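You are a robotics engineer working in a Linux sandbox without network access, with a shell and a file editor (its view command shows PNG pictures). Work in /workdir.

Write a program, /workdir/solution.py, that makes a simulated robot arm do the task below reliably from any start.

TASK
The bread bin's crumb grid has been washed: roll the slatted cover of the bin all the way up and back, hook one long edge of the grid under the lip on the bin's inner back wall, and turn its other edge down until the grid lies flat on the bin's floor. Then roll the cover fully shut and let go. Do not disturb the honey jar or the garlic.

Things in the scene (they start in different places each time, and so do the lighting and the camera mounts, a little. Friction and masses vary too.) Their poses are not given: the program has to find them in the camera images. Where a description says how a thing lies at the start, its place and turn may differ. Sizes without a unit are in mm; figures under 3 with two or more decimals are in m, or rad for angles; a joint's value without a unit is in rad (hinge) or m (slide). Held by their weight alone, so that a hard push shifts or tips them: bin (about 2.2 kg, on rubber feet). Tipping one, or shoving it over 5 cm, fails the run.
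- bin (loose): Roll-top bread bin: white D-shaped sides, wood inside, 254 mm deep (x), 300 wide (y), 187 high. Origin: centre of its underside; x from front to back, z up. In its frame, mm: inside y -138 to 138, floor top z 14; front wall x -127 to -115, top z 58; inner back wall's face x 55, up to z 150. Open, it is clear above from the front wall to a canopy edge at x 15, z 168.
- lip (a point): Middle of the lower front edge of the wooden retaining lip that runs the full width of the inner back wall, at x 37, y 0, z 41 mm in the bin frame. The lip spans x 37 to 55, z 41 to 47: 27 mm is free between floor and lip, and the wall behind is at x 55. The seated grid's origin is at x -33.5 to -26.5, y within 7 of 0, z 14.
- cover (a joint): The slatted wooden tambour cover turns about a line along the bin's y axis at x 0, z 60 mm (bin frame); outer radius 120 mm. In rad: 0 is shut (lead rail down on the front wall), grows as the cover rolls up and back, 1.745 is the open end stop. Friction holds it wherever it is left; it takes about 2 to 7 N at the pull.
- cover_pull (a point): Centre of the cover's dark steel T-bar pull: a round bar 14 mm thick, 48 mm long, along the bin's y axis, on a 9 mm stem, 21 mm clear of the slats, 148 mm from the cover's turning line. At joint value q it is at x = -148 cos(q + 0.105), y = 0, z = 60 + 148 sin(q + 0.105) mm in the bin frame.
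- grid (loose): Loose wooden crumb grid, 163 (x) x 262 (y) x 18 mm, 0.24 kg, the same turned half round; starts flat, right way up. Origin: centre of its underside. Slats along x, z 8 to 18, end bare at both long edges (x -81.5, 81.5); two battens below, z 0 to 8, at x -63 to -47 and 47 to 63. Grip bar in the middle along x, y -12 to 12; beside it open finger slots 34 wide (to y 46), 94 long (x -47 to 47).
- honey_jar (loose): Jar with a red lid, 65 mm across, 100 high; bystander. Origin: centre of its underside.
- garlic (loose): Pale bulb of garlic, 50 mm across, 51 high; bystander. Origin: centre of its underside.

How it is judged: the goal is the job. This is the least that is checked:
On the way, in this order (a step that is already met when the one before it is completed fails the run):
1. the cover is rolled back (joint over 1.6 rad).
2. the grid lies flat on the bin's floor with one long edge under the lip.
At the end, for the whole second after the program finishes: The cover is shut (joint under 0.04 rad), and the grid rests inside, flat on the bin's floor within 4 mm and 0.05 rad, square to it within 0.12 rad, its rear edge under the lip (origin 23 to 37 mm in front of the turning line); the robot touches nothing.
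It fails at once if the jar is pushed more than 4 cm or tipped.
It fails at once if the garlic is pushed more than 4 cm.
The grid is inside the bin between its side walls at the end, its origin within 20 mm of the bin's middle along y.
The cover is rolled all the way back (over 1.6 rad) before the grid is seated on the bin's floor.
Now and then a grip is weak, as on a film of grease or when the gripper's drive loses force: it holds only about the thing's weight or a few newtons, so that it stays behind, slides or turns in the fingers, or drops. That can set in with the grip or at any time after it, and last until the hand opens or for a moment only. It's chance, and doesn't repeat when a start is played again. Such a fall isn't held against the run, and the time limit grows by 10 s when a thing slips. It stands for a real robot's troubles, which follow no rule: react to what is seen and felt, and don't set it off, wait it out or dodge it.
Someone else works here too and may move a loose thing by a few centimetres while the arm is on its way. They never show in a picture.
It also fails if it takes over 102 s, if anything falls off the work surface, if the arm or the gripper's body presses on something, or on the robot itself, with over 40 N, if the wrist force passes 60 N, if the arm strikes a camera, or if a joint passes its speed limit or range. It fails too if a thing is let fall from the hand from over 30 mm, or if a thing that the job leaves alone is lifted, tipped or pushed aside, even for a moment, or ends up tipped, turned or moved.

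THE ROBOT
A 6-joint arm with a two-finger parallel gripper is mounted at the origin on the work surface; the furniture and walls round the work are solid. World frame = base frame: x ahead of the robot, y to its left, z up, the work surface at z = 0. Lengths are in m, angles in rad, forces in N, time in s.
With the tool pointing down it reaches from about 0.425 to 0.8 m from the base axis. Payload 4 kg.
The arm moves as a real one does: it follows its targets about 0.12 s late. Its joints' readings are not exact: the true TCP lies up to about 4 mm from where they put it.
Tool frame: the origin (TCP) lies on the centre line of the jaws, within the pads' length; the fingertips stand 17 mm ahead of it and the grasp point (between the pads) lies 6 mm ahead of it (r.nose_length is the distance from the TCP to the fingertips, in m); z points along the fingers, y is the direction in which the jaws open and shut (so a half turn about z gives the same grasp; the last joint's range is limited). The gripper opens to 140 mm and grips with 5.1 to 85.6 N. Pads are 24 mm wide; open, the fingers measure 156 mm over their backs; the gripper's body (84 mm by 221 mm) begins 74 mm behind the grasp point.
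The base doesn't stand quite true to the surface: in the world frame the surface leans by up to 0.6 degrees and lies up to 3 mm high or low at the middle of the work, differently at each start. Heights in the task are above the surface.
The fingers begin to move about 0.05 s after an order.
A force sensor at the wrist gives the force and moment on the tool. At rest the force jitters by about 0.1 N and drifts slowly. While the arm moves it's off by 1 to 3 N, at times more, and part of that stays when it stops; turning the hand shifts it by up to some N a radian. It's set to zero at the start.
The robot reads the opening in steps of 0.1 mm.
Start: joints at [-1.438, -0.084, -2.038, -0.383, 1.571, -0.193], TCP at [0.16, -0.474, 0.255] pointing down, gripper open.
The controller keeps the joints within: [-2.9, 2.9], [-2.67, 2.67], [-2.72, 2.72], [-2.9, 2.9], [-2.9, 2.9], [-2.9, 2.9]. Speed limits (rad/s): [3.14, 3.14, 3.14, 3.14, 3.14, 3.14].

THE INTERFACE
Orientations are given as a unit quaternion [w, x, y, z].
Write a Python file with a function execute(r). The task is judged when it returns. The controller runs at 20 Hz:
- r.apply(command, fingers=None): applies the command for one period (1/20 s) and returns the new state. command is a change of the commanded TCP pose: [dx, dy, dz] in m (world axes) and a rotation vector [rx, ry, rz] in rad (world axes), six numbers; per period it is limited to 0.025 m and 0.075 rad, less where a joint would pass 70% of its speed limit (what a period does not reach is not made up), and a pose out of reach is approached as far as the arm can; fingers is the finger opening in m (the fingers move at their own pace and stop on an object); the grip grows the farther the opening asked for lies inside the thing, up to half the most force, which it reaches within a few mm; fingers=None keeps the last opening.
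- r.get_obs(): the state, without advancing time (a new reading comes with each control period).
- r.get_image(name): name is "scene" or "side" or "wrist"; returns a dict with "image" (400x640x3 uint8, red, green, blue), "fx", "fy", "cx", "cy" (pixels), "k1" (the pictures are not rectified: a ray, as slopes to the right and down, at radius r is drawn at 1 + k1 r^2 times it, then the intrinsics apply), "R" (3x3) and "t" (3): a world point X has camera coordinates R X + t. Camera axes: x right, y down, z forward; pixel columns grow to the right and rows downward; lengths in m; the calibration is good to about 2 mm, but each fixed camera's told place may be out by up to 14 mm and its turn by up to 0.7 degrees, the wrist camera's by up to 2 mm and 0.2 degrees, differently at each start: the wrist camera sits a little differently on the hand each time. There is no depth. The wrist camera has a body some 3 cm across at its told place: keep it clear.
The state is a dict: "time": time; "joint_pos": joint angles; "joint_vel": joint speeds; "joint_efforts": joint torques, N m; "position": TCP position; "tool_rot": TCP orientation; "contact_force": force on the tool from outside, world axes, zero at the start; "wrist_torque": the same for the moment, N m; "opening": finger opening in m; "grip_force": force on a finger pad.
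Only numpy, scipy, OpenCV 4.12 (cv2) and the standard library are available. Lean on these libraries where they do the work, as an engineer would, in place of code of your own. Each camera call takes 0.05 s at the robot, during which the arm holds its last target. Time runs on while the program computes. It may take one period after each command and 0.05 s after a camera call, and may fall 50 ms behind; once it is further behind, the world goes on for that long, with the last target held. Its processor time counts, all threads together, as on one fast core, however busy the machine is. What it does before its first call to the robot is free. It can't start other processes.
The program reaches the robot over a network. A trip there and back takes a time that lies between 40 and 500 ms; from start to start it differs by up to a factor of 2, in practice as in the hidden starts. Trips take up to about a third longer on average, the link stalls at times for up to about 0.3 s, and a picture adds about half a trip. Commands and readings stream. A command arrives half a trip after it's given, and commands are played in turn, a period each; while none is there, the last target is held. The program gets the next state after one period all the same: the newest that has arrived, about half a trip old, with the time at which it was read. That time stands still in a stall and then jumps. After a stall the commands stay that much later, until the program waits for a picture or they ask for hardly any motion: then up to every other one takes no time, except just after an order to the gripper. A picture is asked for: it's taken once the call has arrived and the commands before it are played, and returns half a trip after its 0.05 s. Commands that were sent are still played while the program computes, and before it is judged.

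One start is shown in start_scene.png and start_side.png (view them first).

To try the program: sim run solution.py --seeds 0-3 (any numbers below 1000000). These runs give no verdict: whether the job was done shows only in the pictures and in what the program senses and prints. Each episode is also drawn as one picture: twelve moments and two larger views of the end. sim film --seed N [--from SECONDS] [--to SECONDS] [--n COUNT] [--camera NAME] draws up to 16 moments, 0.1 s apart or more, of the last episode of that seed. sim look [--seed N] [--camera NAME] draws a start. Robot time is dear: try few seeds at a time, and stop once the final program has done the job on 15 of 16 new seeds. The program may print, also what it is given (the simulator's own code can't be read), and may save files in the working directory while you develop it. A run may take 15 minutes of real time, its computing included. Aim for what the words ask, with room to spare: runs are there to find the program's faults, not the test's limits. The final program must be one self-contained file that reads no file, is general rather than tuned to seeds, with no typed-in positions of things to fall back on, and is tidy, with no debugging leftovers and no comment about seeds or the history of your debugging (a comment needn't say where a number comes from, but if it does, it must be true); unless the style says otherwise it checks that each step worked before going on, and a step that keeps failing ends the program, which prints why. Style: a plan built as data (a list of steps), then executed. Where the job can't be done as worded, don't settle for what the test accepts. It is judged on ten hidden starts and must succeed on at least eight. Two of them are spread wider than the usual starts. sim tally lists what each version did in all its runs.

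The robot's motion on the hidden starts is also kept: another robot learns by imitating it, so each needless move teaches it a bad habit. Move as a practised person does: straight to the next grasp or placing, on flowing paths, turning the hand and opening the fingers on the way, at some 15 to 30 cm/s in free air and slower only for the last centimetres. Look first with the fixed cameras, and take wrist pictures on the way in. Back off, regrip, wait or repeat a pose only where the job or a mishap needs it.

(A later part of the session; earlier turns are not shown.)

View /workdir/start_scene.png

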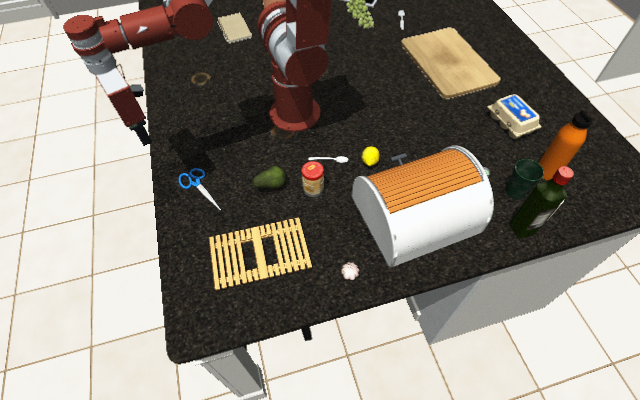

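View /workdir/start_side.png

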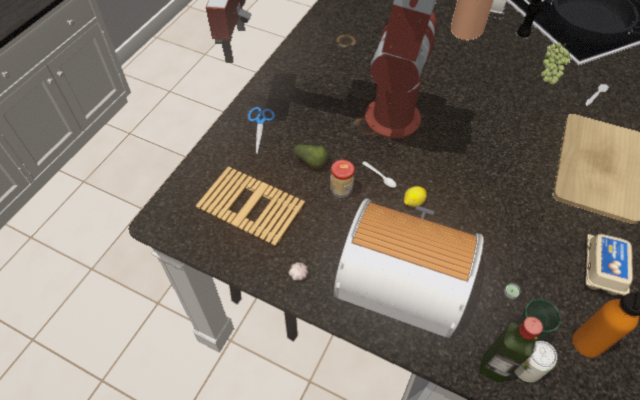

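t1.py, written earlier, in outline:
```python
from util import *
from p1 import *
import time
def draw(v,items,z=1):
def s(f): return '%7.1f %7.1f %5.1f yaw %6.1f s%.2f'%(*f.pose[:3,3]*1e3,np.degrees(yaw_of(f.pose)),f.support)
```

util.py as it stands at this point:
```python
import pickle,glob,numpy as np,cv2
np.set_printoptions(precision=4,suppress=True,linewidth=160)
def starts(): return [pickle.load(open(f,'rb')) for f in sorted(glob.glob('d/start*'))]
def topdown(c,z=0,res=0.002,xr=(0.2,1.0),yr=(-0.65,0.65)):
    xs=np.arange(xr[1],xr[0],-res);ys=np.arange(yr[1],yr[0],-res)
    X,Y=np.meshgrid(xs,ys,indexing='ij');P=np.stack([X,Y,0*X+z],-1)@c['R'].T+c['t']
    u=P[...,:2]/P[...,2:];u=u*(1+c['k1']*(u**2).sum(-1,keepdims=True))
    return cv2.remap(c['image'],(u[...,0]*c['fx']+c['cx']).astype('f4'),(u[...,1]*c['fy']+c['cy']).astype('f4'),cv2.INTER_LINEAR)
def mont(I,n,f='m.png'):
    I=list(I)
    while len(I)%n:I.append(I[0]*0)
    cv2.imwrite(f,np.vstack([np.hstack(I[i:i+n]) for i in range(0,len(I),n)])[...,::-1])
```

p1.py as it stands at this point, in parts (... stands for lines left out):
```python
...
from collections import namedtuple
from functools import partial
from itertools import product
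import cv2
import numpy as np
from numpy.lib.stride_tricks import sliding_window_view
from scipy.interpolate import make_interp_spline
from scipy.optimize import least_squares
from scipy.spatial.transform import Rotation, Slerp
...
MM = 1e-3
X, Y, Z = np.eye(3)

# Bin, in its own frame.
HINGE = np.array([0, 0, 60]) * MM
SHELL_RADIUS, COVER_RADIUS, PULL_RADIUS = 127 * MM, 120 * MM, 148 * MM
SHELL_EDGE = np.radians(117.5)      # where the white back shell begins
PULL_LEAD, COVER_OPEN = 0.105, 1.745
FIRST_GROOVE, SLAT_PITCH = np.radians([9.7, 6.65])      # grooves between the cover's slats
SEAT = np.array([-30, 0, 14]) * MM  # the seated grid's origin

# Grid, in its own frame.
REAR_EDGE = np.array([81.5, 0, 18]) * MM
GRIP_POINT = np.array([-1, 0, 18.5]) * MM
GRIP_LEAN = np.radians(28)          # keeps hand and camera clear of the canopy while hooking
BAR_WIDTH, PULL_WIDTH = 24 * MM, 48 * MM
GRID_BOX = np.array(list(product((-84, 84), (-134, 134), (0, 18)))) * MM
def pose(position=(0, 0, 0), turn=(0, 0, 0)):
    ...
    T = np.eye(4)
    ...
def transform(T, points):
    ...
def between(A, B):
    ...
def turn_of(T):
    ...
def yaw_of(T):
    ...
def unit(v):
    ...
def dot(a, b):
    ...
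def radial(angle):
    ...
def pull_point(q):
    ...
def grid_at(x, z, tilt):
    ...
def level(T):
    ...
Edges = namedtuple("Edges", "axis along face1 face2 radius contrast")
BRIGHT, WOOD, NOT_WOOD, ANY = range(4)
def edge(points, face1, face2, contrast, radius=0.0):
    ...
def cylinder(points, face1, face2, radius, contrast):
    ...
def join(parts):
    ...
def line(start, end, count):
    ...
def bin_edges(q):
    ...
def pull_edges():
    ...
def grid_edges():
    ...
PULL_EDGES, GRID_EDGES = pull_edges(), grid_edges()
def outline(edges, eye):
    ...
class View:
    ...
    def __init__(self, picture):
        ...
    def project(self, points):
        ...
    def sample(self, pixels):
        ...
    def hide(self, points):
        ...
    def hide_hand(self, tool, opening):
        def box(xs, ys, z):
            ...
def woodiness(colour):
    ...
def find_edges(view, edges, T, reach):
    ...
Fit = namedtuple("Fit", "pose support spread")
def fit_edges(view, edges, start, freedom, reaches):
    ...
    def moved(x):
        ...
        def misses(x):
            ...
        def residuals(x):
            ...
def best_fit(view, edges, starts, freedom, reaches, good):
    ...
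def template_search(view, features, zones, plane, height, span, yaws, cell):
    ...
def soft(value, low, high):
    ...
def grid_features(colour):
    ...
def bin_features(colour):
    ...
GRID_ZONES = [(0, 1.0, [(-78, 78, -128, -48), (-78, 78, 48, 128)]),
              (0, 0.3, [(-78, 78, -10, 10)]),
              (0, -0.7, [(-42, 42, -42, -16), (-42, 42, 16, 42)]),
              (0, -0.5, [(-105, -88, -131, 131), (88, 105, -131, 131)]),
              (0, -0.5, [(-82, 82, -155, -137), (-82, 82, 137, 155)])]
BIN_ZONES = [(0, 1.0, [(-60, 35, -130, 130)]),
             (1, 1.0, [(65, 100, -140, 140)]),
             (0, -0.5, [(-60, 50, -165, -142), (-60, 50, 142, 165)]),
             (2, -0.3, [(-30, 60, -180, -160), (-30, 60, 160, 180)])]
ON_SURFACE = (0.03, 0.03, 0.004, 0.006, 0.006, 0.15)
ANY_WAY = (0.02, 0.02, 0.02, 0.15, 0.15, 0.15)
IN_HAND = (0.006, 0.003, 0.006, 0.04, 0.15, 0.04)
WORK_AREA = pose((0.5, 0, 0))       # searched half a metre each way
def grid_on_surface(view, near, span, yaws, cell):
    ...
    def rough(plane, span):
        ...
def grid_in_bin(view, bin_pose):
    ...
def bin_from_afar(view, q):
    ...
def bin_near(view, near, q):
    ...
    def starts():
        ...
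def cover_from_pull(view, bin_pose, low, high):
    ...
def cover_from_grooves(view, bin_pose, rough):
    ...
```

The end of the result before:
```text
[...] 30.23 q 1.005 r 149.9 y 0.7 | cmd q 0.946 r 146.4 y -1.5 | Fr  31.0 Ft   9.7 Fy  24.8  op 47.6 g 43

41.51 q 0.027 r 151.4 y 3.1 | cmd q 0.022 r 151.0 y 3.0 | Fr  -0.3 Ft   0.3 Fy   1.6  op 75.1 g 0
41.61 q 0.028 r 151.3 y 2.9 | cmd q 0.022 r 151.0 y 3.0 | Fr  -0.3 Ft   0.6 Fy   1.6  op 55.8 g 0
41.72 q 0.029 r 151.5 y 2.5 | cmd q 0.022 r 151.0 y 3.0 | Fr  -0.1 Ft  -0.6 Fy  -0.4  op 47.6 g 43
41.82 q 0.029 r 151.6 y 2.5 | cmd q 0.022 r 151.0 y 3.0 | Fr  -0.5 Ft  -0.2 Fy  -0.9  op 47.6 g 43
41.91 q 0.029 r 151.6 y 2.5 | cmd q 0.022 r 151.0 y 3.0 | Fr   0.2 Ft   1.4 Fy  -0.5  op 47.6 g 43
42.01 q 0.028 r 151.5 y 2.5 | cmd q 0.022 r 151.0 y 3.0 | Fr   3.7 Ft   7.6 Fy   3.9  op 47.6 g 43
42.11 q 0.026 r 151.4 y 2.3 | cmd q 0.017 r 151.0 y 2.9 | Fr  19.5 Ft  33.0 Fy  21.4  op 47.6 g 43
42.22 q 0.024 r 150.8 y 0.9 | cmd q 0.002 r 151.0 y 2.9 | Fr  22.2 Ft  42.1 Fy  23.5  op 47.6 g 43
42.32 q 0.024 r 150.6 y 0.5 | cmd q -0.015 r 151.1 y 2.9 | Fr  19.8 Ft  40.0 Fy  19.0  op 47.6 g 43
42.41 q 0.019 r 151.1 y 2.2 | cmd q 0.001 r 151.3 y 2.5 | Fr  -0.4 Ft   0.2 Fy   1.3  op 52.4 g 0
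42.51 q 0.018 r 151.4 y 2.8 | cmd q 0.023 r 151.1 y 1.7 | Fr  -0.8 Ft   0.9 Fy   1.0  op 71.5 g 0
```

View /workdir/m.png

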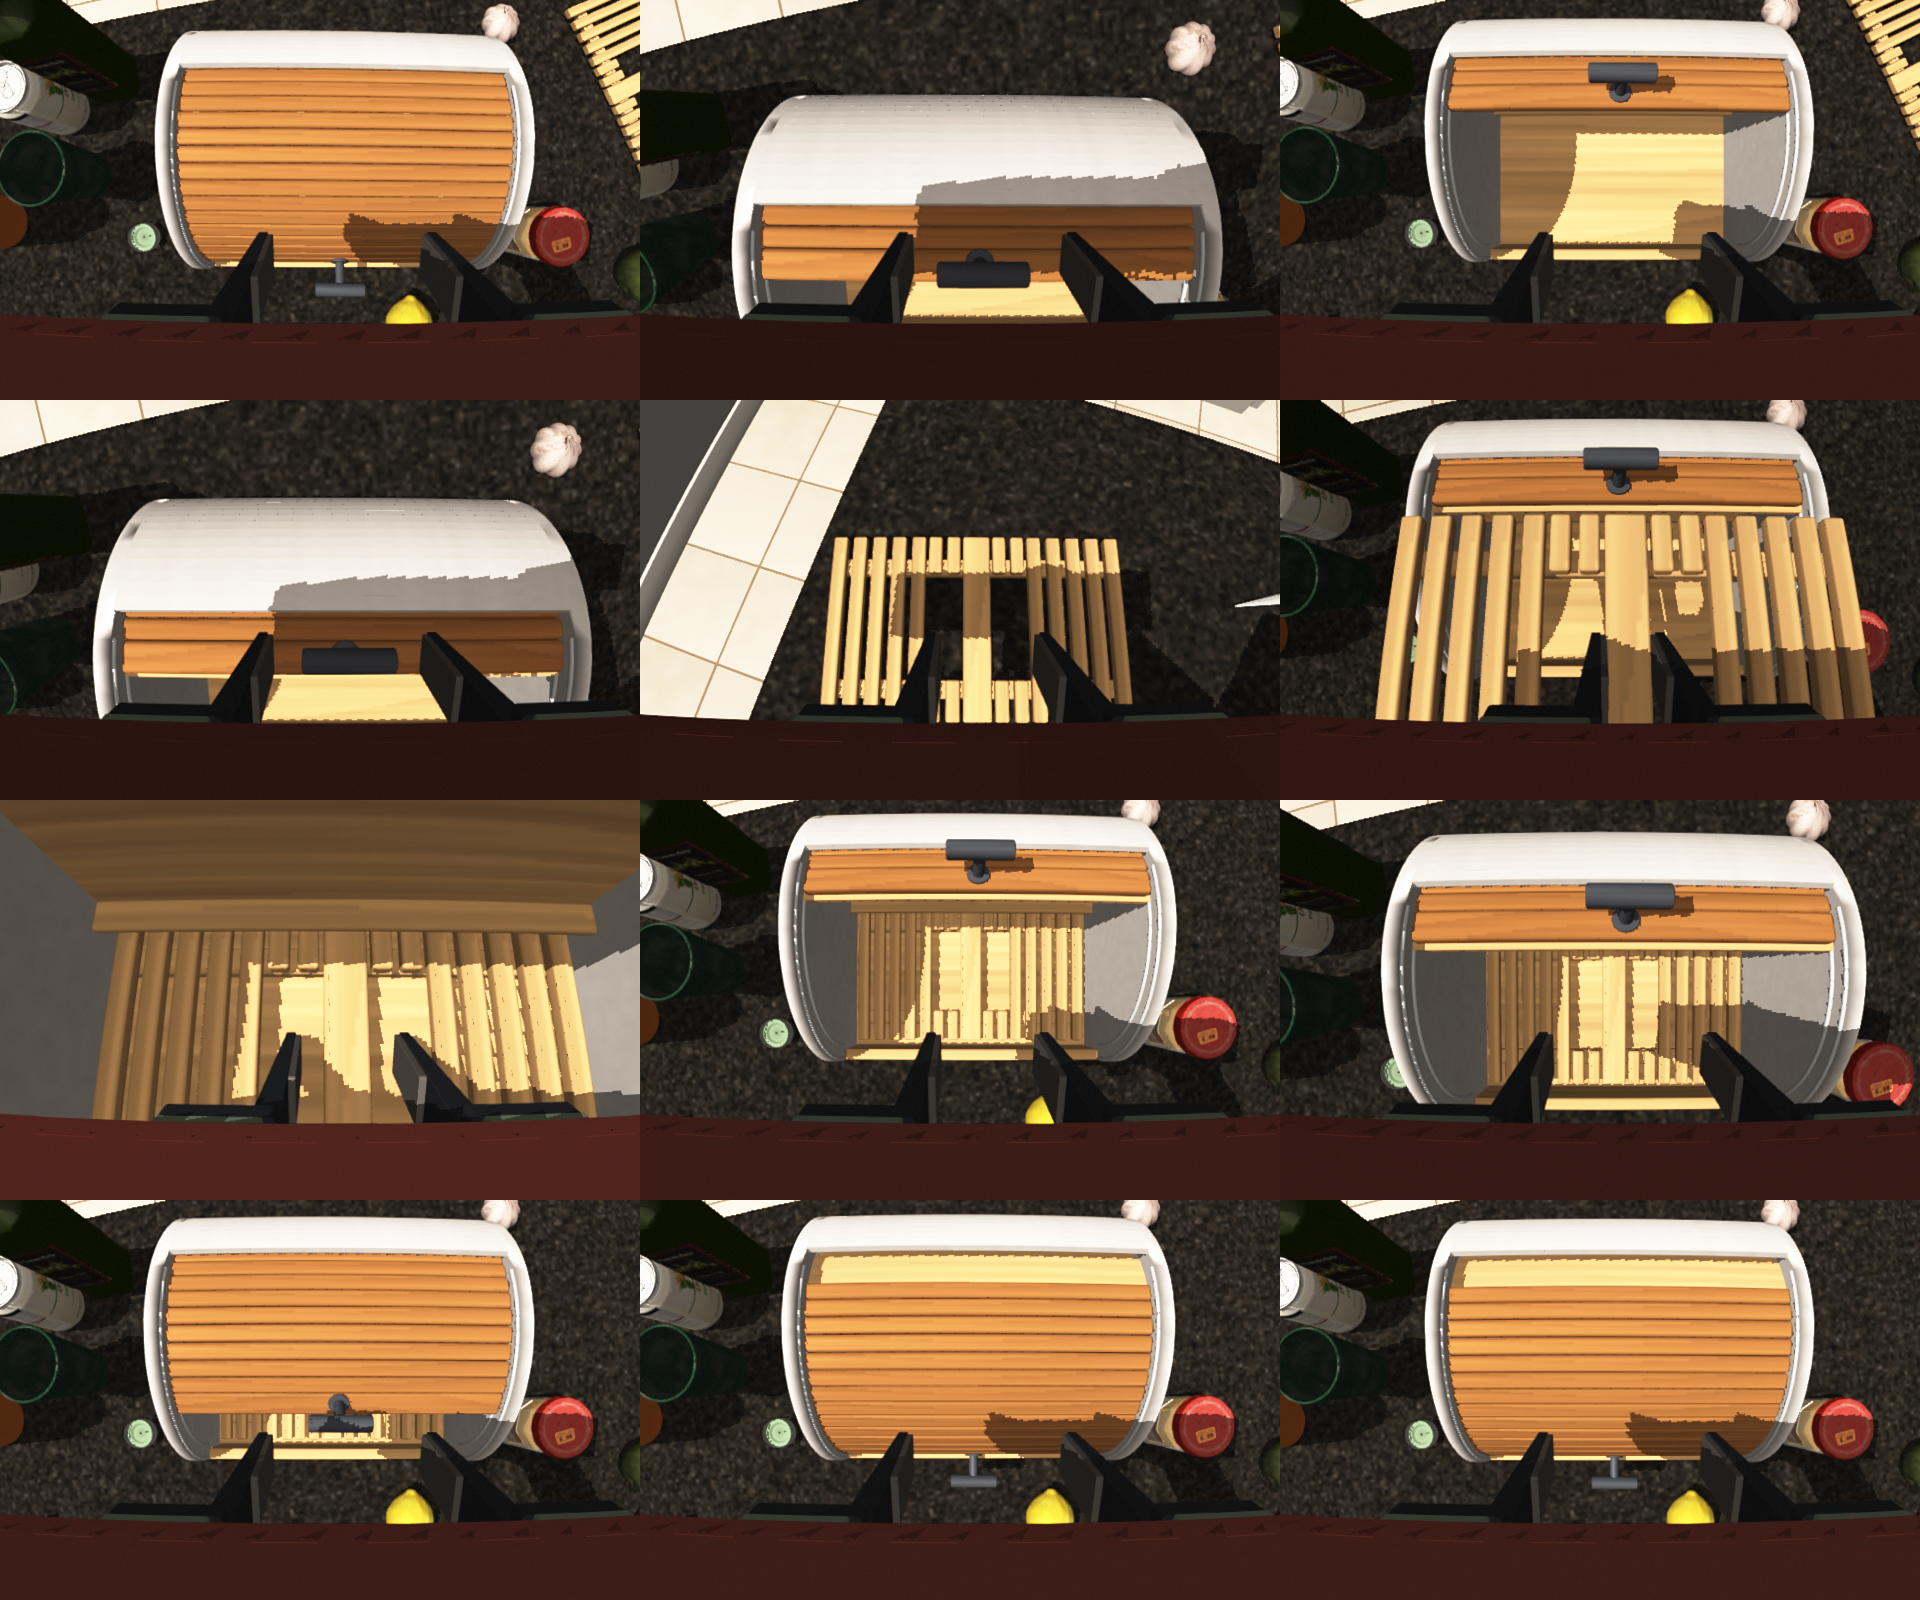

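```bash
cd /workdir; cat > t5.py <<'E'
from t1 import *
def V(c):
    v=View(c);v.hide_hand(tool(c['obs']),c['obs']['opening']);return v
def unroll(v,B,r=.119):
    a=np.radians(np.arange(30,120,.1));P=HINGE+r*radial(a)[:,None]+np.outer(np.arange(-120,121,8),Y)*MM
    c,u=v.sample(v.project(transform(B,P)));l=np.log(c.sum(-1)+10);d=(np.minimum(l[:-24],l[24:])-l[12:-12]).clip(0,.3).mean(1);a=a[12:-12]
    return [float(round(np.degrees(a[i]),1)) for i in range(len(d)) if d[i]>.04 and d[i]==d[max(i-20,0):i+20].max()]
for f,B in(('d/run_5543141056.pkl',pose((.5,.246,0),-.167*Z)),('d/run_5543498178.pkl',pose((.533,-.301,0),.177*Z))):
  log,p=pickle.load(open(f,'rb'));print(f)
  for c in p:
    if c['name']=='wrist':
        v=V(c);e=between(B,tool(c['obs']))[:3,3]
        if abs(e[1])>.05 or e[2]<.15: continue
        ft=bin_near(v,B,1.0 if e[2]>.265 else 1.7);print(round(c['obs']['time'],1),e.round(2),s(ft),np.degrees(turn_of(ft.pose))[1].round(1),unroll(v,ft.pose))
E
python3 t5.py
cat > x2.py <<'E'

def execute(r):
    job=Job(r);arm=job.arm;survey(job);sight_shut_cover(job)
    for depth,c in ((1.0,5),(2.0,5),(12,7)):
      for goal in (1.70,.07):
        pull=pull_point(job.cover)
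        path=[(pull+.025*unit(between(job.bin,arm.target)[:3,3]-pull),BRISK)] if job.cover>1.2 else [(pull+.08*Z,FAST),(pull+.025*Z,BRISK)]
        arm.move([(job.bin@hand(p),s) for p,s in path+[(pull,.07)]])
        arm.set_fingers(.048-depth*MM);arm.hold(4)
        print('GRIP',depth,c,arm.opening,arm.state['grip_force'],arm.force.round(1))
        q0=job.cover;F=[]
        def give(push):
            x,_,z=transform(between(job.bin,arm.tool),GRASP_AHEAD*Z)-HINGE;an=np.arctan2(z,-x);f=job.bin[:3,:3].T@push
            F.append((f@radial(an),f@radial(an+np.pi/2),f[1]));return 0*push
        try: arm.move([(job.bin@hand(pull_point(q)+c*MM*(radial(q+.105)-radial(q0+.105))),BRISK) for q in np.linspace(q0,goal,30)[1:]],limit=25,holding=.048,give=give)
        except StepFailed as e: print(e)
        arm.hold(3);print(np.array(F)[4::4].T.round(0))
        job.cover=goal;rise_from_pull(job);print('GOAL',goal,'from',q0)
E
cat p1.py p2.py p3.py x2.py rec.py > dev.py; sed -i 's/np.radians(\[9.7, 6.65\])/np.radians([9.9, 6.8])/' dev.py; sim run dev.py --seeds 1-2
```

```text
d/run_5543141056.pkl
4.7 [-0.09  0.    0.28]   498.3   245.5   0.8 yaw   -9.4 s0.90 -0.8 [53.1, 59.8, 66.4, 72.9, 79.5, 86.2, 92.8, 92.9, 99.4, 106.0, 112.7]
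9.8 [ 0.04 -0.    0.21]   499.3   246.7   0.2 yaw   -9.6 s0.92 0.1 [101.2, 105.3, 111.8, 117.5]
11.5 [-0.09 -0.    0.28]   500.3   246.2   0.9 yaw   -9.6 s0.85 -0.8 [95.5, 106.0, 112.5]
15.7 [ 0.04 -0.    0.21]   499.3   246.8   0.1 yaw   -9.6 s0.92 0.1 [100.6, 109.6, 116.1]
23.6 [-0.08 -0.    0.25]   500.8   246.1  -0.0 yaw   -9.8 s0.65 -0.7 [73.8, 95.9, 99.6, 99.7, 99.8, 99.9, 100.0, 100.1, 110.1, 114.2, 116.7]
29.6 [-0.1  -0.    0.27]   500.1   246.2   0.9 yaw   -9.7 s0.78 -0.6 [85.0, 91.9, 99.6, 99.7, 99.8, 99.9, 100.0, 100.1, 110.2, 116.7]
31.3 [-0.05  0.    0.22]   500.2   246.4   0.5 yaw   -9.7 s0.85 -0.5 [66.2, 96.2, 99.8, 99.9, 100.0, 100.1, 100.2, 100.3, 109.9, 116.5]
36.4 [-0.09 -0.    0.28]   501.0   246.5   0.8 yaw   -9.7 s0.93 -0.6 [62.8, 69.3, 75.8, 75.9, 82.3, 82.4, 89.0, 89.1, 89.2, 89.3, 95.8, 102.4, 109.0, 115.5]
42.9 [-0.09 -0.    0.27]   500.7   246.5   0.9 yaw   -9.7 s0.87 -0.5 [44.5, 51.5, 58.1, 64.7, 71.3, 77.8, 77.9, 84.5, 84.6, 91.0, 91.1, 91.2, 91.3, 97.8, 103.8, 118.6]
44.7 [-0.09 -0.    0.28]   500.6   246.6   0.8 yaw   -9.7 s0.90 -0.4 [44.6, 51.6, 58.1, 64.7, 71.3, 77.7, 77.8, 77.9, 78.0, 84.4, 91.1, 97.8, 103.7, 118.5]
d/run_5543498178.pkl
2.6 [-0.09 -0.01  0.28]   533.4  -304.5  -1.3 yaw   10.5 s0.79 0.1 [51.6, 58.5, 65.1, 71.6, 78.2, 84.9, 91.4, 91.5, 98.2]
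7.8 [ 0.04 -0.    0.21]   535.7  -303.1  -1.3 yaw   10.0 s0.88 0.2 [105.0, 111.5, 118.0]
9.4 [-0.09 -0.    0.28]   536.1  -302.8  -1.2 yaw   10.0 s0.66 -0.2 [85.3, 95.1, 95.2, 105.5, 112.2]
13.2 [ 0.05 -0.    0.21]   535.9  -302.2  -1.9 yaw   10.0 s0.93 0.2 [100.3, 109.6, 116.1]
22.0 [-0.08 -0.    0.25]   536.1  -302.0  -1.8 yaw   10.0 s0.65 -0.3 [71.9, 74.1, 96.6, 100.2, 110.6, 117.4]
27.3 [-0.05 -0.    0.22]   535.7  -302.1  -1.3 yaw   10.0 s0.80 -0.1 [97.0, 100.0, 100.1, 100.2, 100.3, 100.4, 110.3, 117.0]
32.0 [-0.09 -0.    0.27]   531.7  -300.0  -1.3 yaw   10.4 s0.79 -0.2 [57.5, 61.7, 71.7, 78.3, 84.9, 91.6, 98.2, 104.9, 111.5]
37.9 [-0.09 -0.    0.27]   530.8  -299.4  -1.2 yaw   10.2 s0.79 0.1 [44.2, 51.0, 57.8, 64.4, 71.0, 77.6, 84.2, 90.9, 97.6]
39.4 [-0.09  0.    0.27]   530.8  -299.4  -1.2 yaw   10.2 s0.82 0.2 [51.0, 57.6, 64.3, 71.1, 77.6, 84.2, 90.8, 90.9, 97.5]
44.1 [-0.09  0.    0.27]   531.5  -299.7  -1.3 yaw   10.3 s0.78 0.1 [44.0, 51.1, 57.6, 64.3, 71.1, 77.6, 84.2, 90.9, 97.6]
48.8 [-0.09  0.    0.27]   532.1  -299.9  -1.3 yaw   10.4 s0.78 0.2 [44.0, 51.1, 57.7, 64.3, 71.1, 77.6, 84.2, 90.9, 97.6]
seed 1: ran (38.12 s, 0.29 s of it while the program computed)
  peaks (forces smoothed over 0.04 s; joint_speed as a share of its limit): {'wrist_N': 51.97, 'joint_speed': 0.32}
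  printed:
        the bin [ 540.1 -308.9   -9.9] [ 0.   0.3 10.5] 0.94
        the bin [ 529.6 -311.7   -1.8] [-0.1  0.4 10.1] 0.83
        pull [0.068 0.032] [0.019 0.014] [0.78 0.94]
        the grid [585.  340.    1.9] [ 0.2  0.1 39.5] 0.85
        the grid [576.5 339.2   1.7] [-0.   0.1 39.2] 0.99
        bin [ 533.5 -304.6   -1.2] [ 0.1  0.1 10.5] 0.85
        cover 0.005
    GRIP 1.0 5 0.047674 30.1622673869133 [ 2.1 -3.1 -2.1]
    [[-3. -2. -1. -0.  0. -5. -2. -1. -0. -1.]
     [-3. -7. -7. -7. -6. -5. -5. -4. -5. -3.]
     [-6. -5. -2. -2. -0. -3. -1. -1. -1. -2.]]
        bin [ 532.2 -301.9   -1.3] [ 0.3 -0.1  9.8] 0.86
        pull [1.743 1.68  1.691] [0.008 0.009 0.009] [0.59 0.95 0.91]
        cover 1.698
    GOAL 1.7 from 0.005308977230996478
    GRIP 1.0 5 0.047674 30.204285979270935 [ 5.  -5.5 -4.2]
    the hand met a force of 27 N
    [[-4. -3. -4. -1.  8.]
     [ 5.  9.  9.  8.  7.]
     [-8. -4. -2. -1.  6.]]
        bin [ 529.4 -299.9   -1.1] [ 0.3 -0.9 10. ] 0.78
        pull [0.977 0.905 0.943] [0.008 0.022 0.019] [1.   0.97 0.72]
        cover 0.978
    GOAL 0.07 from 1.6978365355853626
    GRIP 2.0 5 0.047553 42.80028998851776 [ 2.6 -3.3 -2.2]
    [[-1. 13.  8.  5.  4.]
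     [-0. -7. -6. -5. -4.]
     [-4.  5.  3.  1. -0.]]
        bin [ 528.8 -299.1   -1.3] [ 0.4 -0.5  9.9] 0.83
        pull [1.716 1.671 1.678] [0.008 0.009 0.009] [0.94 0.87 0.97]
        cover 1.692
    GOAL 1.7 from 0.9780165814185204
    GRIP 2.0 5 0.047553 42.79991090297699 [ 4.5 -3.9 -3.3]
    the hand met a force of 31 N
    [[-3. -5. -3.  4.]
     [ 5.  9.  8.  9.]
     [-6. -3. -0.  5.]]
        bin [ 518.  -298.8   -1. ] [ 0.4 -0.4 10.4] 0.82
        pull [1.178 1.149 1.162] [0.007 0.014 0.014] [1.   0.97 0.78]
        cover 1.179
    GOAL 0.07 from 1.6918408783113537
    GRIP 12 7 0.047553 42.80026853084564 [ 0.3 -0.6  0.6]
    [[ 5. 11.  8.  6.]
     [-1. -6. -5. -4.]
     [-1.  4.  2. -0.]]
        bin [ 517.4 -297.9   -1.2] [ 0.4 -0.4 10.2] 0.83
        pull [1.716 1.688 1.696] [0.008 0.009 0.009] [1.   0.86 1.  ]
        cover 1.709
    GOAL 1.7 from 1.1790880397282968
    GRIP 12 7 0.047553 42.80049383640289 [-0.  -1.6 -0.7]
    the hand met a force of 26 N
    [[-1. -5. -3.  6.]
     [-1.  8.  8.  8.]
     [-5. -4.  0.  5.]]
        bin [ 503.7 -296.2   -0.8] [ 0.3 -0.3 10.6] 0.79
        pull [1.279 1.219 1.241] [0.007 0.014 0.013] [0.62 0.89 0.75]
        cover 1.264
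    GOAL 0.07 from 1.7091476372508856
    saved d/run_5687605959.pkl
seed 2: ran (44.18 s, 0.3 s of it while the program computed)
  peaks (forces smoothed over 0.04 s; joint_speed as a share of its limit): {'wrist_N': 35.74, 'joint_speed': 0.32}
  printed:
        the bin [493.  256.9  -2.1] [ 0.1  0.2 -8.8] 0.98
        the bin [517.3 254.2  -4.6] [ 0.4 -0.2 -8.9] 0.99
        pull [0.272 0.284] [0.022 0.03 ] [0.53 0.91]
        the grid [ 549.  -199.6   -6.6] [-1.000e-01 -2.000e-01  1.072e+02] 0.99
        the grid [ 575.5 -197.7   -3.5] [ -0.   -0.3 107.2] 0.82
        bin [498.3 245.5   0.8] [ 0.1 -0.8 -9.4] 0.92
        cover 0.264
    GRIP 1.0 5 0.047674 30.13557404279709 [-2.9 -4.3  1.4]
    [[ 3. -9. -4. -0. -4. -1. -2. -2. -2.]
     [ 0. -7. -7. -7. -7. -6. -6. -4. -3.]
     [-5.  1. -1. -4. -3. -4. -4. -4. -3.]]
        bin [498.2 245.6   0.8] [ 0.2 -0.8 -9.3] 0.88
        pull [1.741 1.684 1.686] [0.008 0.009 0.008] [0.78 0.94 0.97]
        cover 1.692
    GOAL 1.7 from 0.2638255972498842
    GRIP 1.0 5 0.047674 30.119788348674774 [-2.  -1.7  1. ]
    the hand met a force of 32 N
    [[ 1. -2. -3. -4. -2.  6.]
     [-2.  7.  7.  7.  6.  6.]
     [-3.  1.  0. -1. -1. -7.]]
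        bin [497.9 245.9   0.9] [ 0.2 -0.9 -9.4] 0.82
        pull [0.775 0.015 0.806] [0.009 0.017 0.03 ] [0.94 0.41 0.31]
        cover 0.777
    GOAL 0.07 from 1.6919080494881096
    GRIP 2.0 5 0.047553 42.80065298080444 [-6.6 -4.8  5.4]
    [[  8.  18.  11.   7.   5.   4.]
     [  0.  -5.  -7.  -6.  -6.  -5.]
     [ -6. -10.  -6.  -4.  -4.  -3.]]
        bin [499.2 246.3   0.9] [ 0.2 -1.1 -9.4] 0.9
        pull [1.714 1.675 1.676] [0.008 0.009 0.008] [0.85 0.94 0.94]
        cover 1.683
    GOAL 1.7 from 0.7774125425104162
    GRIP 2.0 5 0.047553 42.8000807762146 [-0.9 -1.2  0.6]
    the hand met a force of 28 N
    [[ 1. -2. -4. -5. -2. 11.]
     [-1.  8.  9.  7.  8.  7.]
     [-2.  2.  2.  0. -1. -6.]]
        bin [499.3 246.4   0.9] [ 0.3 -0.9 -9.4] 0.9
        pull [0.799 1.16  0.822] [0.009 0.015 0.03 ] [0.74 0.44 0.44]
        cover 0.827
    GOAL 0.07 from 1.682893013374019
    GRIP 12 7 0.047553 42.80025780200958 [-4.1 -3.2  3.7]
    [[ 5. 17. 14.  7.  5.  3.]
     [-0. -5. -7. -6. -5. -5.]
     [-4. -8. -7. -5. -3. -2.]]
        bin [500.  246.9   0.8] [ 0.3 -0.8 -9.5] 0.94
        pull [1.74  1.684 1.687] [0.008 0.008 0.008] [0.82 0.94 0.97]
        cover 1.69
    GOAL 1.7 from 0.8273808387702375
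    GRIP 12 7 0.047553 42.800182700157166 [-1.2 -0.8  0.4]
    the hand met a force of 29 N
    [[ 0. -3. -5. -6. -6.  3.]
     [-1.  8.  8.  8.  7.  7.]
     [-2.  3.  2.  2.  0. -4.]]
        bin [500.3 247.1   0.8] [ 0.3 -0.9 -9.5] 0.93
        pull [0.753 1.158 0.696] [0.009 0.016 0.036] [0.97 0.69 0.5 ]
        cover 0.756
    GOAL 0.07 from 1.6897630685449394
    saved d/run_5690577997.pkl
seed 1 drawn, picture: /workdir/pics/film_19_1.png
seed 2 drawn, picture: /workdir/pics/film_19_2.png
2 run
```

```bash
cd /workdir; cat > t6.py <<'E'
from util import *
from p1 import *
import sys
f,x,y,z,yaw=sys.argv[1],*map(float,sys.argv[2:6])
log,p=pickle.load(open(f,'rb'));B=pose(np.array([x,y,z])*MM,np.radians(yaw)*Z)
C=np.cumsum([o['cmd'][:3] for o in log],0)+[.16,-.474,.255]
for w in sys.argv[6:]:
  a,b=map(float,w.split('-'));print()
  for i,o in enumerate(log):
    if a<o['time']<b:
        T=np.eye(4);T[:3,:3]=Rotation.from_quat(o['tool_rot'],scalar_first=True).as_matrix();T[:3,3]=o['position']
        D=between(B,T)@pose((0,0,.006),np.pi*X);P=D[:3,3]-HINGE;an=np.arctan2(P[2],-P[0]);F=B[:3,:3].T@o['contact_force']
        print('%.2f q %.3f r %.1f y %.1f | Fr %5.1f Ft %5.1f Fy %5.1f  op %.1f g %.0f'%(o['time'],an-.105,np.hypot(P[0],P[2])*1e3,P[1]*1e3,F@radial(an),F@radial(an+np.pi/2),F[1],o['opening']*1e3,o['grip_force']),F.round(1),(B[:3,:3].T@o['wrist_torque']).round(2),np.degrees(turn_of(D)).round(2),o['joint_pos'].round(2))
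E
python3 t6.py d/run_5690577997.pkl 498.2 245.6 .8 -9.4 12.8-15.8; sim film --seed 2 --from 13.6 --to 15.4 --n 6 --camera wrist
```

```text

12.81 q 1.599 r 149.1 y -1.3 | Fr  -0.0 Ft  -0.4 Fy   0.4  op 80.0 g 0 [-0.4  0.4  0. ] [ 0.04  0.   -0.  ] [ 0.11 -0.59  0.06] [ 0.27  0.2  -1.89 -0.53  1.57  0.43]
12.86 q 1.618 r 148.3 y -1.1 | Fr  -0.2 Ft  -0.2 Fy   0.6  op 80.0 g 0 [-0.2  0.6 -0.2] [0.05 0.03 0.  ] [ 0.13 -0.6   0.08] [ 0.27  0.21 -1.89 -0.53  1.57  0.43]
12.91 q 1.636 r 147.9 y -1.0 | Fr  -0.5 Ft   0.1 Fy   0.3  op 80.0 g 0 [ 0.   0.3 -0.5] [ 0.05 -0.01 -0.01] [ 0.16 -0.65  0.09] [ 0.27  0.21 -1.88 -0.54  1.57  0.43]
12.96 q 1.650 r 147.5 y -0.9 | Fr  -0.2 Ft   0.7 Fy   0.3  op 80.0 g 0 [ 0.7  0.3 -0.3] [ 0.03 -0.01 -0.  ] [ 0.18 -0.67  0.09] [ 0.26  0.22 -1.88 -0.54  1.57  0.43]
13.01 q 1.660 r 147.1 y -0.9 | Fr  -0.6 Ft   0.3 Fy   0.5  op 80.0 g 0 [ 0.2  0.5 -0.6] [ 0.05 -0.02 -0.01] [ 0.19 -0.68  0.09] [ 0.26  0.22 -1.87 -0.54  1.57  0.43]
13.06 q 1.666 r 147.0 y -0.8 | Fr  -0.5 Ft   0.4 Fy   0.3  op 80.0 g 0 [ 0.3  0.3 -0.6] [0.04 0.01 0.01] [ 0.2 -0.7  0.1] [ 0.26  0.23 -1.87 -0.54  1.57  0.42]
13.10 q 1.668 r 147.0 y -0.8 | Fr  -0.3 Ft   0.2 Fy   0.4  op 80.0 g 0 [ 0.2  0.4 -0.3] [0.04 0.01 0.  ] [ 0.22 -0.71  0.1 ] [ 0.26  0.23 -1.87 -0.54  1.57  0.42]
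13.16 q 1.670 r 147.3 y -0.7 | Fr  -0.4 Ft  -0.1 Fy   0.2  op 76.4 g 0 [-0.2  0.2 -0.4] [ 0.02  0.01 -0.01] [ 0.23 -0.75  0.11] [ 0.26  0.23 -1.87 -0.54  1.57  0.42]
13.20 q 1.671 r 147.4 y -0.6 | Fr  -0.4 Ft  -0.2 Fy   0.3  op 69.5 g 0 [-0.2  0.3 -0.3] [ 0.02  0.02 -0.01] [ 0.25 -0.77  0.12] [ 0.26  0.23 -1.87 -0.54  1.57  0.42]
13.26 q 1.671 r 147.6 y -0.6 | Fr  -0.1 Ft  -0.3 Fy   0.4  op 57.6 g 0 [-0.3  0.4 -0.1] [ 0.04  0.04 -0.01] [ 0.25 -0.78  0.12] [ 0.26  0.23 -1.87 -0.54  1.57  0.42]
13.31 q 1.671 r 147.5 y -0.6 | Fr  -0.4 Ft  -0.2 Fy   0.2  op 50.7 g 0 [-0.3  0.2 -0.4] [ 0.03  0.02 -0.  ] [ 0.25 -0.78  0.12] [ 0.26  0.23 -1.87 -0.54  1.57  0.42]
13.36 q 1.672 r 147.5 y -1.0 | Fr   0.6 Ft  -1.8 Fy  -2.3  op 48.3 g 1 [-1.6 -2.3  1. ] [-0.58  0.3  -0.04] [ 0.17 -0.8   0.11] [ 0.26  0.23 -1.87 -0.54  1.57  0.42]
13.41 q 1.673 r 147.5 y -1.2 | Fr   0.3 Ft  -1.3 Fy  -1.7  op 47.7 g 27 [-1.2 -1.7  0.6] [-0.42  0.3  -0.02] [ 0.19 -0.79  0.08] [ 0.26  0.23 -1.87 -0.54  1.57  0.42]
13.45 q 1.673 r 147.5 y -1.2 | Fr  -0.3 Ft  -0.7 Fy  -1.8  op 47.7 g 30 [-0.7 -1.8 -0.2] [-0.42  0.06 -0.02] [ 0.18 -0.8   0.08] [ 0.26  0.23 -1.87 -0.54  1.57  0.42]
13.51 q 1.673 r 147.5 y -1.2 | Fr   0.7 Ft  -1.6 Fy  -1.6  op 47.7 g 30 [-1.4 -1.6  1. ] [-0.43  0.28 -0.  ] [ 0.19 -0.79  0.08] [ 0.26  0.23 -1.87 -0.54  1.57  0.42]
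13.54 q 1.673 r 147.5 y -1.2 | Fr   0.7 Ft  -1.8 Fy  -2.0  op 47.7 g 30 [-1.7 -2.   1. ] [-0.5   0.25 -0.03] [ 0.18 -0.79  0.08] [ 0.26  0.23 -1.87 -0.54  1.57  0.42]
13.61 q 1.673 r 147.5 y -1.2 | Fr   0.5 Ft  -1.8 Fy  -2.2  op 47.7 g 30 [-1.7 -2.2  0.9] [-0.54  0.33  0.  ] [ 0.19 -0.79  0.08] [ 0.26  0.23 -1.87 -0.54  1.57  0.42]
13.66 q 1.673 r 147.5 y -1.2 | Fr   0.8 Ft  -1.8 Fy  -2.2  op 47.7 g 30 [-1.6 -2.2  1.2] [-0.59  0.31 -0.02] [ 0.19 -0.79  0.08] [ 0.26  0.23 -1.87 -0.54  1.57  0.42]
13.71 q 1.674 r 147.5 y -1.2 | Fr   0.8 Ft  -2.0 Fy  -2.4  op 47.7 g 30 [-1.7 -2.4  1.2] [-0.62  0.32  0.01] [ 0.19 -0.79  0.08] [ 0.26  0.23 -1.87 -0.54  1.57  0.42]
13.76 q 1.674 r 147.5 y -1.2 | Fr   0.8 Ft  -1.7 Fy  -2.5  op 47.7 g 30 [-1.5 -2.5  1.1] [-0.66  0.32 -0.  ] [ 0.19 -0.79  0.08] [ 0.26  0.23 -1.87 -0.54  1.57  0.42]
13.79 q 1.674 r 147.5 y -1.2 | Fr   0.6 Ft  -1.7 Fy  -2.8  op 47.7 g 30 [-1.5 -2.8  0.9] [-0.68  0.32  0.01] [ 0.2  -0.79  0.08] [ 0.26  0.23 -1.87 -0.54  1.57  0.42]
13.86 q 1.674 r 147.5 y -1.2 | Fr   0.7 Ft  -1.5 Fy  -2.7  op 47.7 g 30 [-1.4 -2.7  1. ] [-0.72  0.31  0.01] [ 0.2  -0.79  0.08] [ 0.26  0.23 -1.87 -0.54  1.57  0.42]
13.91 q 1.673 r 147.5 y -1.2 | Fr  -2.1 Ft   5.6 Fy   0.8  op 47.7 g 30 [ 5.   0.8 -3.2] [-0.05 -1.05  0.04] [ 0.23 -0.8   0.07] [ 0.26  0.23 -1.87 -0.54  1.57  0.42]
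13.96 q 1.665 r 147.5 y -1.3 | Fr  -1.8 Ft   6.7 Fy   2.7  op 47.7 g 30 [ 6.2  2.7 -3.1] [ 0.17 -1.31  0.12] [ 0.28 -0.81  0.04] [ 0.26  0.22 -1.88 -0.54  1.57  0.42]
14.01 q 1.648 r 147.6 y -1.3 | Fr  -2.5 Ft   7.1 Fy   1.4  op 47.7 g 30 [ 6.5  1.4 -3.7] [ 0.08 -1.65  0.11] [ 0.26 -0.85  0.05] [ 0.26  0.22 -1.88 -0.54  1.57  0.43]
14.06 q 1.622 r 147.6 y -1.3 | Fr  -2.5 Ft   8.6 Fy   2.0  op 47.7 g 30 [ 8.1  2.  -3.8] [ 0.29 -1.89  0.05] [ 0.29 -0.87  0.01] [ 0.27  0.21 -1.89 -0.55  1.57  0.43]
14.11 q 1.588 r 147.7 y -1.3 | Fr  -2.6 Ft   9.0 Fy   1.6  op 47.7 g 30 [ 8.6  1.6 -3.6] [ 0.3 -1.9 -0. ] [ 0.3  -0.9  -0.02] [ 0.27  0.19 -1.91 -0.55  1.57  0.43]
14.16 q 1.547 r 147.8 y -1.3 | Fr  -2.3 Ft   8.9 Fy   1.1  op 47.7 g 30 [ 8.7  1.1 -3. ] [ 0.22 -1.87 -0.  ] [ 0.31 -0.93 -0.02] [ 0.27  0.18 -1.93 -0.55  1.57  0.44]
14.21 q 1.502 r 147.9 y -1.4 | Fr  -3.6 Ft   7.2 Fy   0.9  op 47.7 g 30 [ 7.1  0.9 -3.9] [ 0.15 -1.88  0.  ] [ 0.3  -0.95 -0.02] [ 0.28  0.16 -1.94 -0.55  1.57  0.44]
14.26 q 1.454 r 148.1 y -1.4 | Fr  -3.9 Ft   7.3 Fy   0.7  op 47.7 g 30 [ 7.3  0.7 -3.8] [ 0.13 -1.89  0.  ] [ 0.3  -0.97 -0.02] [ 0.29  0.14 -1.96 -0.55  1.57  0.45]
14.32 q 1.398 r 148.3 y -1.4 | Fr  -4.2 Ft   7.6 Fy   1.3  op 47.7 g 30 [ 7.9  1.3 -3.7] [ 0.07 -1.89 -0.01] [ 0.29 -1.   -0.02] [ 0.29  0.12 -1.99 -0.56  1.57  0.46]
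14.36 q 1.358 r 148.4 y -1.5 | Fr  -4.3 Ft   7.3 Fy  -0.2  op 47.7 g 30 [ 7.7 -0.2 -3.5] [ 0.04 -1.93 -0.01] [ 0.29 -1.02 -0.02] [ 0.3   0.11 -2.01 -0.56  1.57  0.46]
14.41 q 1.311 r 148.6 y -1.5 | Fr  -4.4 Ft   7.4 Fy  -0.2  op 47.7 g 30 [ 8.  -0.2 -3.2] [-0.04 -1.93 -0.  ] [ 0.29 -1.06 -0.02] [ 0.3   0.09 -2.03 -0.57  1.57  0.47]
14.45 q 1.271 r 148.8 y -1.5 | Fr  -4.2 Ft   6.9 Fy  -0.2  op 47.7 g 30 [ 7.6 -0.2 -2.8] [-0.07 -1.94 -0.01] [ 0.28 -1.09 -0.02] [ 0.31  0.08 -2.04 -0.57  1.57  0.47]
14.51 q 1.216 r 149.1 y -1.5 | Fr  -4.2 Ft   6.6 Fy  -0.8  op 47.7 g 30 [ 7.5 -0.8 -2.5] [-0.13 -1.92 -0.  ] [ 0.28 -1.14 -0.03] [ 0.32  0.06 -2.07 -0.58  1.57  0.48]
14.56 q 1.170 r 149.3 y -1.6 | Fr  -3.5 Ft   6.3 Fy  -0.4  op 47.7 g 30 [ 7.  -0.4 -1.5] [-0.23 -1.9  -0.  ] [ 0.28 -1.19 -0.03] [ 0.32  0.05 -2.09 -0.59  1.57  0.49]
14.60 q 1.131 r 149.5 y -1.6 | Fr  -2.3 Ft   6.5 Fy  -1.0  op 47.7 g 30 [ 6.9 -1.   0. ] [-0.32 -1.85 -0.03] [ 0.28 -1.23 -0.04] [ 0.33  0.04 -2.11 -0.6   1.56  0.49]
14.66 q 1.078 r 149.7 y -1.6 | Fr  -0.9 Ft   6.9 Fy  -1.3  op 47.7 g 30 [ 6.7 -1.3  1.8] [-0.49 -1.73 -0.02] [ 0.28 -1.3  -0.04] [ 0.33  0.02 -2.13 -0.61  1.56  0.5 ]
14.71 q 1.033 r 149.9 y -1.6 | Fr   0.0 Ft   6.6 Fy  -2.6  op 47.7 g 30 [ 6.  -2.6  2.8] [-0.71 -1.56 -0.03] [ 0.28 -1.37 -0.05] [ 0.34  0.01 -2.15 -0.62  1.56  0.51]
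14.76 q 0.988 r 150.1 y -1.6 | Fr   3.2 Ft   6.2 Fy  -4.2  op 47.7 g 30 [ 4.  -4.2  5.6] [-0.99 -1.29 -0.04] [ 0.28 -1.45 -0.06] [ 0.35  0.   -2.18 -0.63  1.56  0.51]
14.81 q 0.943 r 150.3 y -1.5 | Fr   6.1 Ft   6.3 Fy  -6.1  op 47.7 g 30 [ 2.4 -6.1  8.5] [-1.38 -0.91 -0.06] [ 0.28 -1.53 -0.06] [ 0.35 -0.   -2.2  -0.65  1.56  0.52]
14.86 q 0.899 r 150.4 y -1.5 | Fr  10.5 Ft   6.3 Fy  -7.9  op 47.7 g 30 [-0.3 -7.9 12.3] [-1.86 -0.36 -0.11] [ 0.27 -1.61 -0.07] [ 0.36 -0.01 -2.22 -0.66  1.56  0.53]
14.89 q 0.869 r 150.5 y -1.5 | Fr  13.7 Ft   6.5 Fy  -9.5  op 47.7 g 30 [-2.3 -9.5 15. ] [-2.22  0.11 -0.1 ] [ 0.27 -1.67 -0.07] [ 0.36 -0.01 -2.23 -0.67  1.56  0.53]
14.94 q 0.823 r 150.5 y -1.5 | Fr  19.2 Ft   6.3 Fy -13.4  op 47.7 g 30 [ -6.5 -13.4  19.1] [-2.87  0.91 -0.16] [ 0.26 -1.72 -0.07] [ 0.37 -0.02 -2.25 -0.69  1.56  0.54]
15.01 q 0.758 r 150.4 y -1.4 | Fr  25.9 Ft   6.6 Fy -16.3  op 47.7 g 30 [-11.8 -16.3  24. ] [-3.63  2.01 -0.21] [ 0.24 -1.73 -0.06] [ 0.38 -0.02 -2.28 -0.72  1.56  0.55]
15.06 q 0.706 r 150.4 y -1.4 | Fr  23.2 Ft   6.2 Fy -15.5  op 47.7 g 30 [-11.5 -15.5  21.1] [-3.47  2.   -0.22] [ 0.23 -1.66 -0.05] [ 0.39 -0.02 -2.3  -0.74  1.56  0.55]
15.11 q 0.653 r 150.3 y -1.4 | Fr  21.9 Ft   5.4 Fy -14.7  op 47.7 g 30 [-12.2 -14.7  18.9] [-3.33  1.95 -0.19] [ 0.22 -1.58 -0.03] [ 0.39 -0.02 -2.32 -0.76  1.56  0.56]
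15.15 q 0.609 r 150.3 y -1.4 | Fr  20.4 Ft   6.2 Fy -14.4  op 47.7 g 30 [-11.4 -14.4  18.1] [-3.29  2.06 -0.18] [ 0.21 -1.52 -0.01] [ 0.4  -0.01 -2.34 -0.78  1.56  0.56]
15.22 q 0.537 r 150.3 y -1.5 | Fr  11.9 Ft   4.4 Fy  -9.9  op 47.7 g 30 [-6.9 -9.9 10.6] [-2.36  1.09 -0.13] [ 0.18 -1.35  0.02] [ 0.4  -0.   -2.36 -0.81  1.56  0.57]
15.26 q 0.501 r 150.5 y -1.6 | Fr   1.2 Ft  -1.8 Fy  -2.2  op 47.7 g 30 [-1.9 -2.2 -0.8] [-0.51 -0.38 -0.04] [ 0.16 -0.95  0.08] [ 0.41  0.   -2.37 -0.82  1.56  0.57]
15.31 q 0.503 r 150.5 y -1.6 | Fr   3.8 Ft  -4.3 Fy  -4.0  op 47.7 g 30 [-5.6 -4.  -1.3] [-0.85  0.83 -0.04] [ 0.14 -0.71  0.09] [ 0.41  0.   -2.36 -0.81  1.57  0.57]
15.36 q 0.530 r 150.3 y -1.5 | Fr  10.1 Ft  -6.5 Fy  -5.9  op 47.7 g 30 [-12.1  -5.9   0.7] [-1.35  2.36 -0.16] [ 0.12 -0.56  0.1 ] [ 0.4  -0.   -2.35 -0.79  1.57  0.56]
15.39 q 0.561 r 150.0 y -1.2 | Fr   6.9 Ft  -7.5 Fy  -5.2  op 47.7 g 30 [-10.1  -5.2  -1.6] [-1.12  2.33 -0.2 ] [ 0.15 -0.58  0.08] [ 0.4  -0.   -2.34 -0.77  1.57  0.56]
15.46 q 0.645 r 149.5 y -1.2 | Fr  -2.6 Ft  -7.1 Fy  -2.0  op 47.7 g 30 [-2.9 -2.  -7. ] [-0.49  0.81  0.01] [ 0.16 -0.95  0.09] [ 0.39 -0.01 -2.31 -0.74  1.56  0.55]
15.52 q 0.719 r 149.5 y -1.3 | Fr -13.1 Ft  -2.5 Fy   0.6  op 47.7 g 30 [  7.1   0.6 -11.3] [ 0.15 -0.88  0.06] [ 0.23 -1.5  -0.06] [ 0.38 -0.02 -2.29 -0.73  1.56  0.55]
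15.56 q 0.742 r 149.9 y -1.3 | Fr -11.5 Ft  -3.2 Fy  -0.2  op 47.7 g 30 [  5.3  -0.2 -10.7] [-0.05 -0.68 -0.01] [ 0.25 -1.67 -0.1 ] [ 0.38 -0.02 -2.28 -0.72  1.56  0.55]
15.61 q 0.743 r 149.9 y -1.3 | Fr -11.4 Ft  -3.5 Fy   1.7  op 47.7 g 30 [  4.8   1.7 -10.9] [ 0.31 -0.77 -0.03] [ 0.25 -1.58 -0.09] [ 0.38 -0.02 -2.28 -0.72  1.56  0.55]
15.66 q 0.750 r 150.5 y -0.8 | Fr  -0.6 Ft  -1.2 Fy  -0.2  op 51.3 g 0 [-0.5 -0.2 -1.2] [-0.07  0.07 -0.01] [ 0.33 -1.67 -0.05] [ 0.38 -0.02 -2.28 -0.72  1.56  0.55]
15.71 q 0.764 r 151.2 y 0.1 | Fr   0.8 Ft   1.1 Fy   0.8  op 59.9 g 0 [0.3 0.8 1.3] [0.12 0.02 0.  ] [ 0.48 -1.88 -0.02] [ 0.38 -0.02 -2.28 -0.72  1.56  0.55]
15.76 q 0.766 r 151.0 y -0.1 | Fr  -0.0 Ft   0.3 Fy   0.2  op 70.1 g 0 [0.2 0.2 0.2] [ 0.01 -0.   -0.01] [ 0.45 -1.88 -0.04] [ 0.38 -0.02 -2.28 -0.72  1.56  0.55]
picture: /workdir/pics/part_1_2.png
```

```bash
cd /workdir; cat > t7.py <<'E'
from util import *
from p1 import *
import sys
log,p=pickle.load(open(sys.argv[1],'rb'))
def fk(q):
    A=Rotation.identity()
    for a,s,v in zip('ZYYYZY',(1,1,-1,1,1,-1),q):A=A*Rotation.from_euler(a,s*v)
    return A*Rotation.from_matrix([[0,-1,0],[0,0,-1],[1,0,0]])
R=fk([-1.438,-0.084,-2.038,-0.383,1.571,-0.193]);Rs=[];C=np.cumsum([o['cmd'][:3] for o in log],0)+[.16,-.474,.255]
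for o in log:R=Rotation.from_rotvec(o['cmd'][3:])*R;Rs.append(R)
t=np.array([o['time'] for o in log])
for c in p[2:]:
    o=c['obs'];i=np.searchsorted(t,o['time']-.1)-1
    if c['name']=='wrist':print(round(o['time'],2),(o['position']-C[i])*1e3,np.degrees((Rotation.from_quat(o['tool_rot'],scalar_first=True)*Rs[i].inv()).as_rotvec()),o['joint_pos'])
E
python3 t7.py d/run_5009615596.pkl; python3 t7.py d/run_5690577997.pkl;python3 t7.py d/run_5529120465.pkl
```

```text
3.86 [-0.0603 -0.0705  1.0484] [-0.0571 -0.0569 -0.0441] [-0.8279  0.1769 -2.1885 -0.7989  1.5687 -0.8651]
5.28 [-0.2501 -0.0878  0.8792] [-0.0484 -0.042  -0.0554] [-0.8209  0.373  -2.2177 -1.024   1.5686 -0.8579]
8.62 [ 1.3269 -0.1738  3.5199] [-0.2874 -0.3795  0.0162] [-0.602   0.501  -1.4966 -0.4376  1.5677 -0.6403]
10.11 [-0.6073  0.2283 -0.0311] [ 0.0137  0.0318 -0.06  ] [-0.6031  0.4569 -1.4307 -0.3186  1.5679 -0.64  ]
11.73 [-0.2014  0.1151  0.9543] [-0.0349 -0.0369 -0.0547] [-0.7652  0.1053 -1.9483 -0.5492  1.633  -0.8003]
23.36 [-1.5286  0.2409 -0.025 ] [ 0.015   0.0906 -0.006 ] [ 0.1831  0.7324 -2.2064 -1.8368  1.5599  0.0205]
25.09 [-0.2952  0.165   0.8038] [ 0.0229 -0.0368 -0.0581] [ 0.2424  1.0747 -2.038  -2.0128  1.5322  0.0768]
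26.8 [-0.8055  0.0755 -0.2352] [-0.0111  0.0648 -0.056 ] [ 0.2425  0.7842 -2.1534 -1.8358  1.532   0.0768]
30.14 [-0.2284  1.2942  0.2341] [ 0.0287 -0.0107  0.0183] [-0.7742  0.0591 -1.927  -0.4748  1.628  -0.8121]
32.52 [-0.2664 -0.0453  0.9442] [-0.0389 -0.0465 -0.0588] [-0.736   0.4743 -2.0238 -1.0119  1.6452 -0.7702]
34.6 [-0.2906  0.0659  0.7699] [-0.0267 -0.0238 -0.052 ] [-0.735   0.6898 -2.0094 -1.2888  1.7174 -0.7608]
36.03 [ 0.575  -0.3782  1.8522] [-0.0824 -0.158  -0.0489] [-0.8318  0.9353 -2.0963 -1.8037  1.9399 -0.8054]
36.83 [-0.5623 -0.1073  0.5157] [-0.0389  0.0174 -0.0692] [-0.8323  0.9363 -2.0982 -1.8037  1.9383 -0.8062]
38.11 [-0.5041  0.2011  0.2612] [ 0.0278  0.0087 -0.0621] [-0.885   0.6676 -2.2659 -1.6824  1.9562 -0.8596]
39.58 [-1.2033  0.5884 -0.3857] [ 0.0865  0.0336 -0.0741] [-0.7559  0.2478 -2.0161 -0.836   1.7109 -0.7827]
4.67 [-0.8022 -0.1975  0.0007] [-0.0088  0.0524 -0.0716] [ 0.4471 -0.2044 -2.2404 -0.6799  1.4205  0.5872]
10.82 [ 0.1529 -0.0367  1.6871] [ 0.0593 -0.0991 -0.0951] [ 0.4447 -0.2341 -2.288  -0.7012  1.4268  0.5937]
17.22 [-0.2123 -0.0701  0.8009] [ 0.0175 -0.0102 -0.0846] [ 0.4436 -0.2346 -2.2921 -0.7024  1.4287  0.5916]
23.32 [ 0.362  -0.1039  1.8217] [ 0.0723 -0.1222 -0.1198] [ 0.4449 -0.2363 -2.2925 -0.7041  1.4276  0.5947]
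29.64 [-0.1981 -0.1284  0.6826] [ 0.0133  0.0204 -0.0869] [ 0.4465 -0.2328 -2.2962 -0.711   1.4262  0.5957]
35.82 [ 0.2624 -0.0206  1.9421] [ 0.0835 -0.1172 -0.1004] [ 0.4446 -0.2325 -2.2908 -0.7068  1.4282  0.5947]
42.23 [-0.2278 -0.1085  0.7851] [ 0.0166 -0.0011 -0.0855] [ 0.4442 -0.2267 -2.2867 -0.7044  1.429   0.5957]
4.67 [-0.7724 -0.2287  0.2405] [ 0.0008  0.0311 -0.064 ] [ 0.599  -0.2399 -2.246  -0.6159  1.3863  0.777 ]
9.35 [ 0.3131 -1.6653  0.2319] [-0.2685 -0.0716 -0.1231] [ 0.3446  0.2031 -1.8788 -0.523   1.5649  0.5347]
10.97 [ 0.3263 -0.1617  1.602 ] [ 0.0566 -0.0974 -0.1289] [ 0.5769 -0.2194 -2.2277 -0.6188  1.4089  0.7566]
14.81 [-0.2755  0.3529  0.7152] [ 0.0279 -0.0349 -0.0572] [ 0.3454  0.2141 -1.8796 -0.5355  1.5733  0.5375]
17.53 [ 0.5533 -0.8516  2.5462] [-0.1182 -0.2101 -0.1027] [-0.4676  0.6514 -2.2544 -1.8254  1.6111 -0.0765]
22.63 [-0.4241 -0.4921  0.146 ] [-0.0075  0.0221 -0.1214] [ 0.5712 -0.1513 -2.2831 -0.7548  1.3963  0.7474]
26.65 [-0.3923  0.1798  0.5282] [ 0.0203 -0.0168 -0.0551] [ 0.5847  0.9581 -2.2809 -2.0421  1.2256  0.7144]
28.42 [-2.4833 -0.6036 -2.6068] [-0.1715 -0.0974 -0.0429] [ 0.511  -0.0018 -2.2577 -0.8575  1.4287  0.6931]
```

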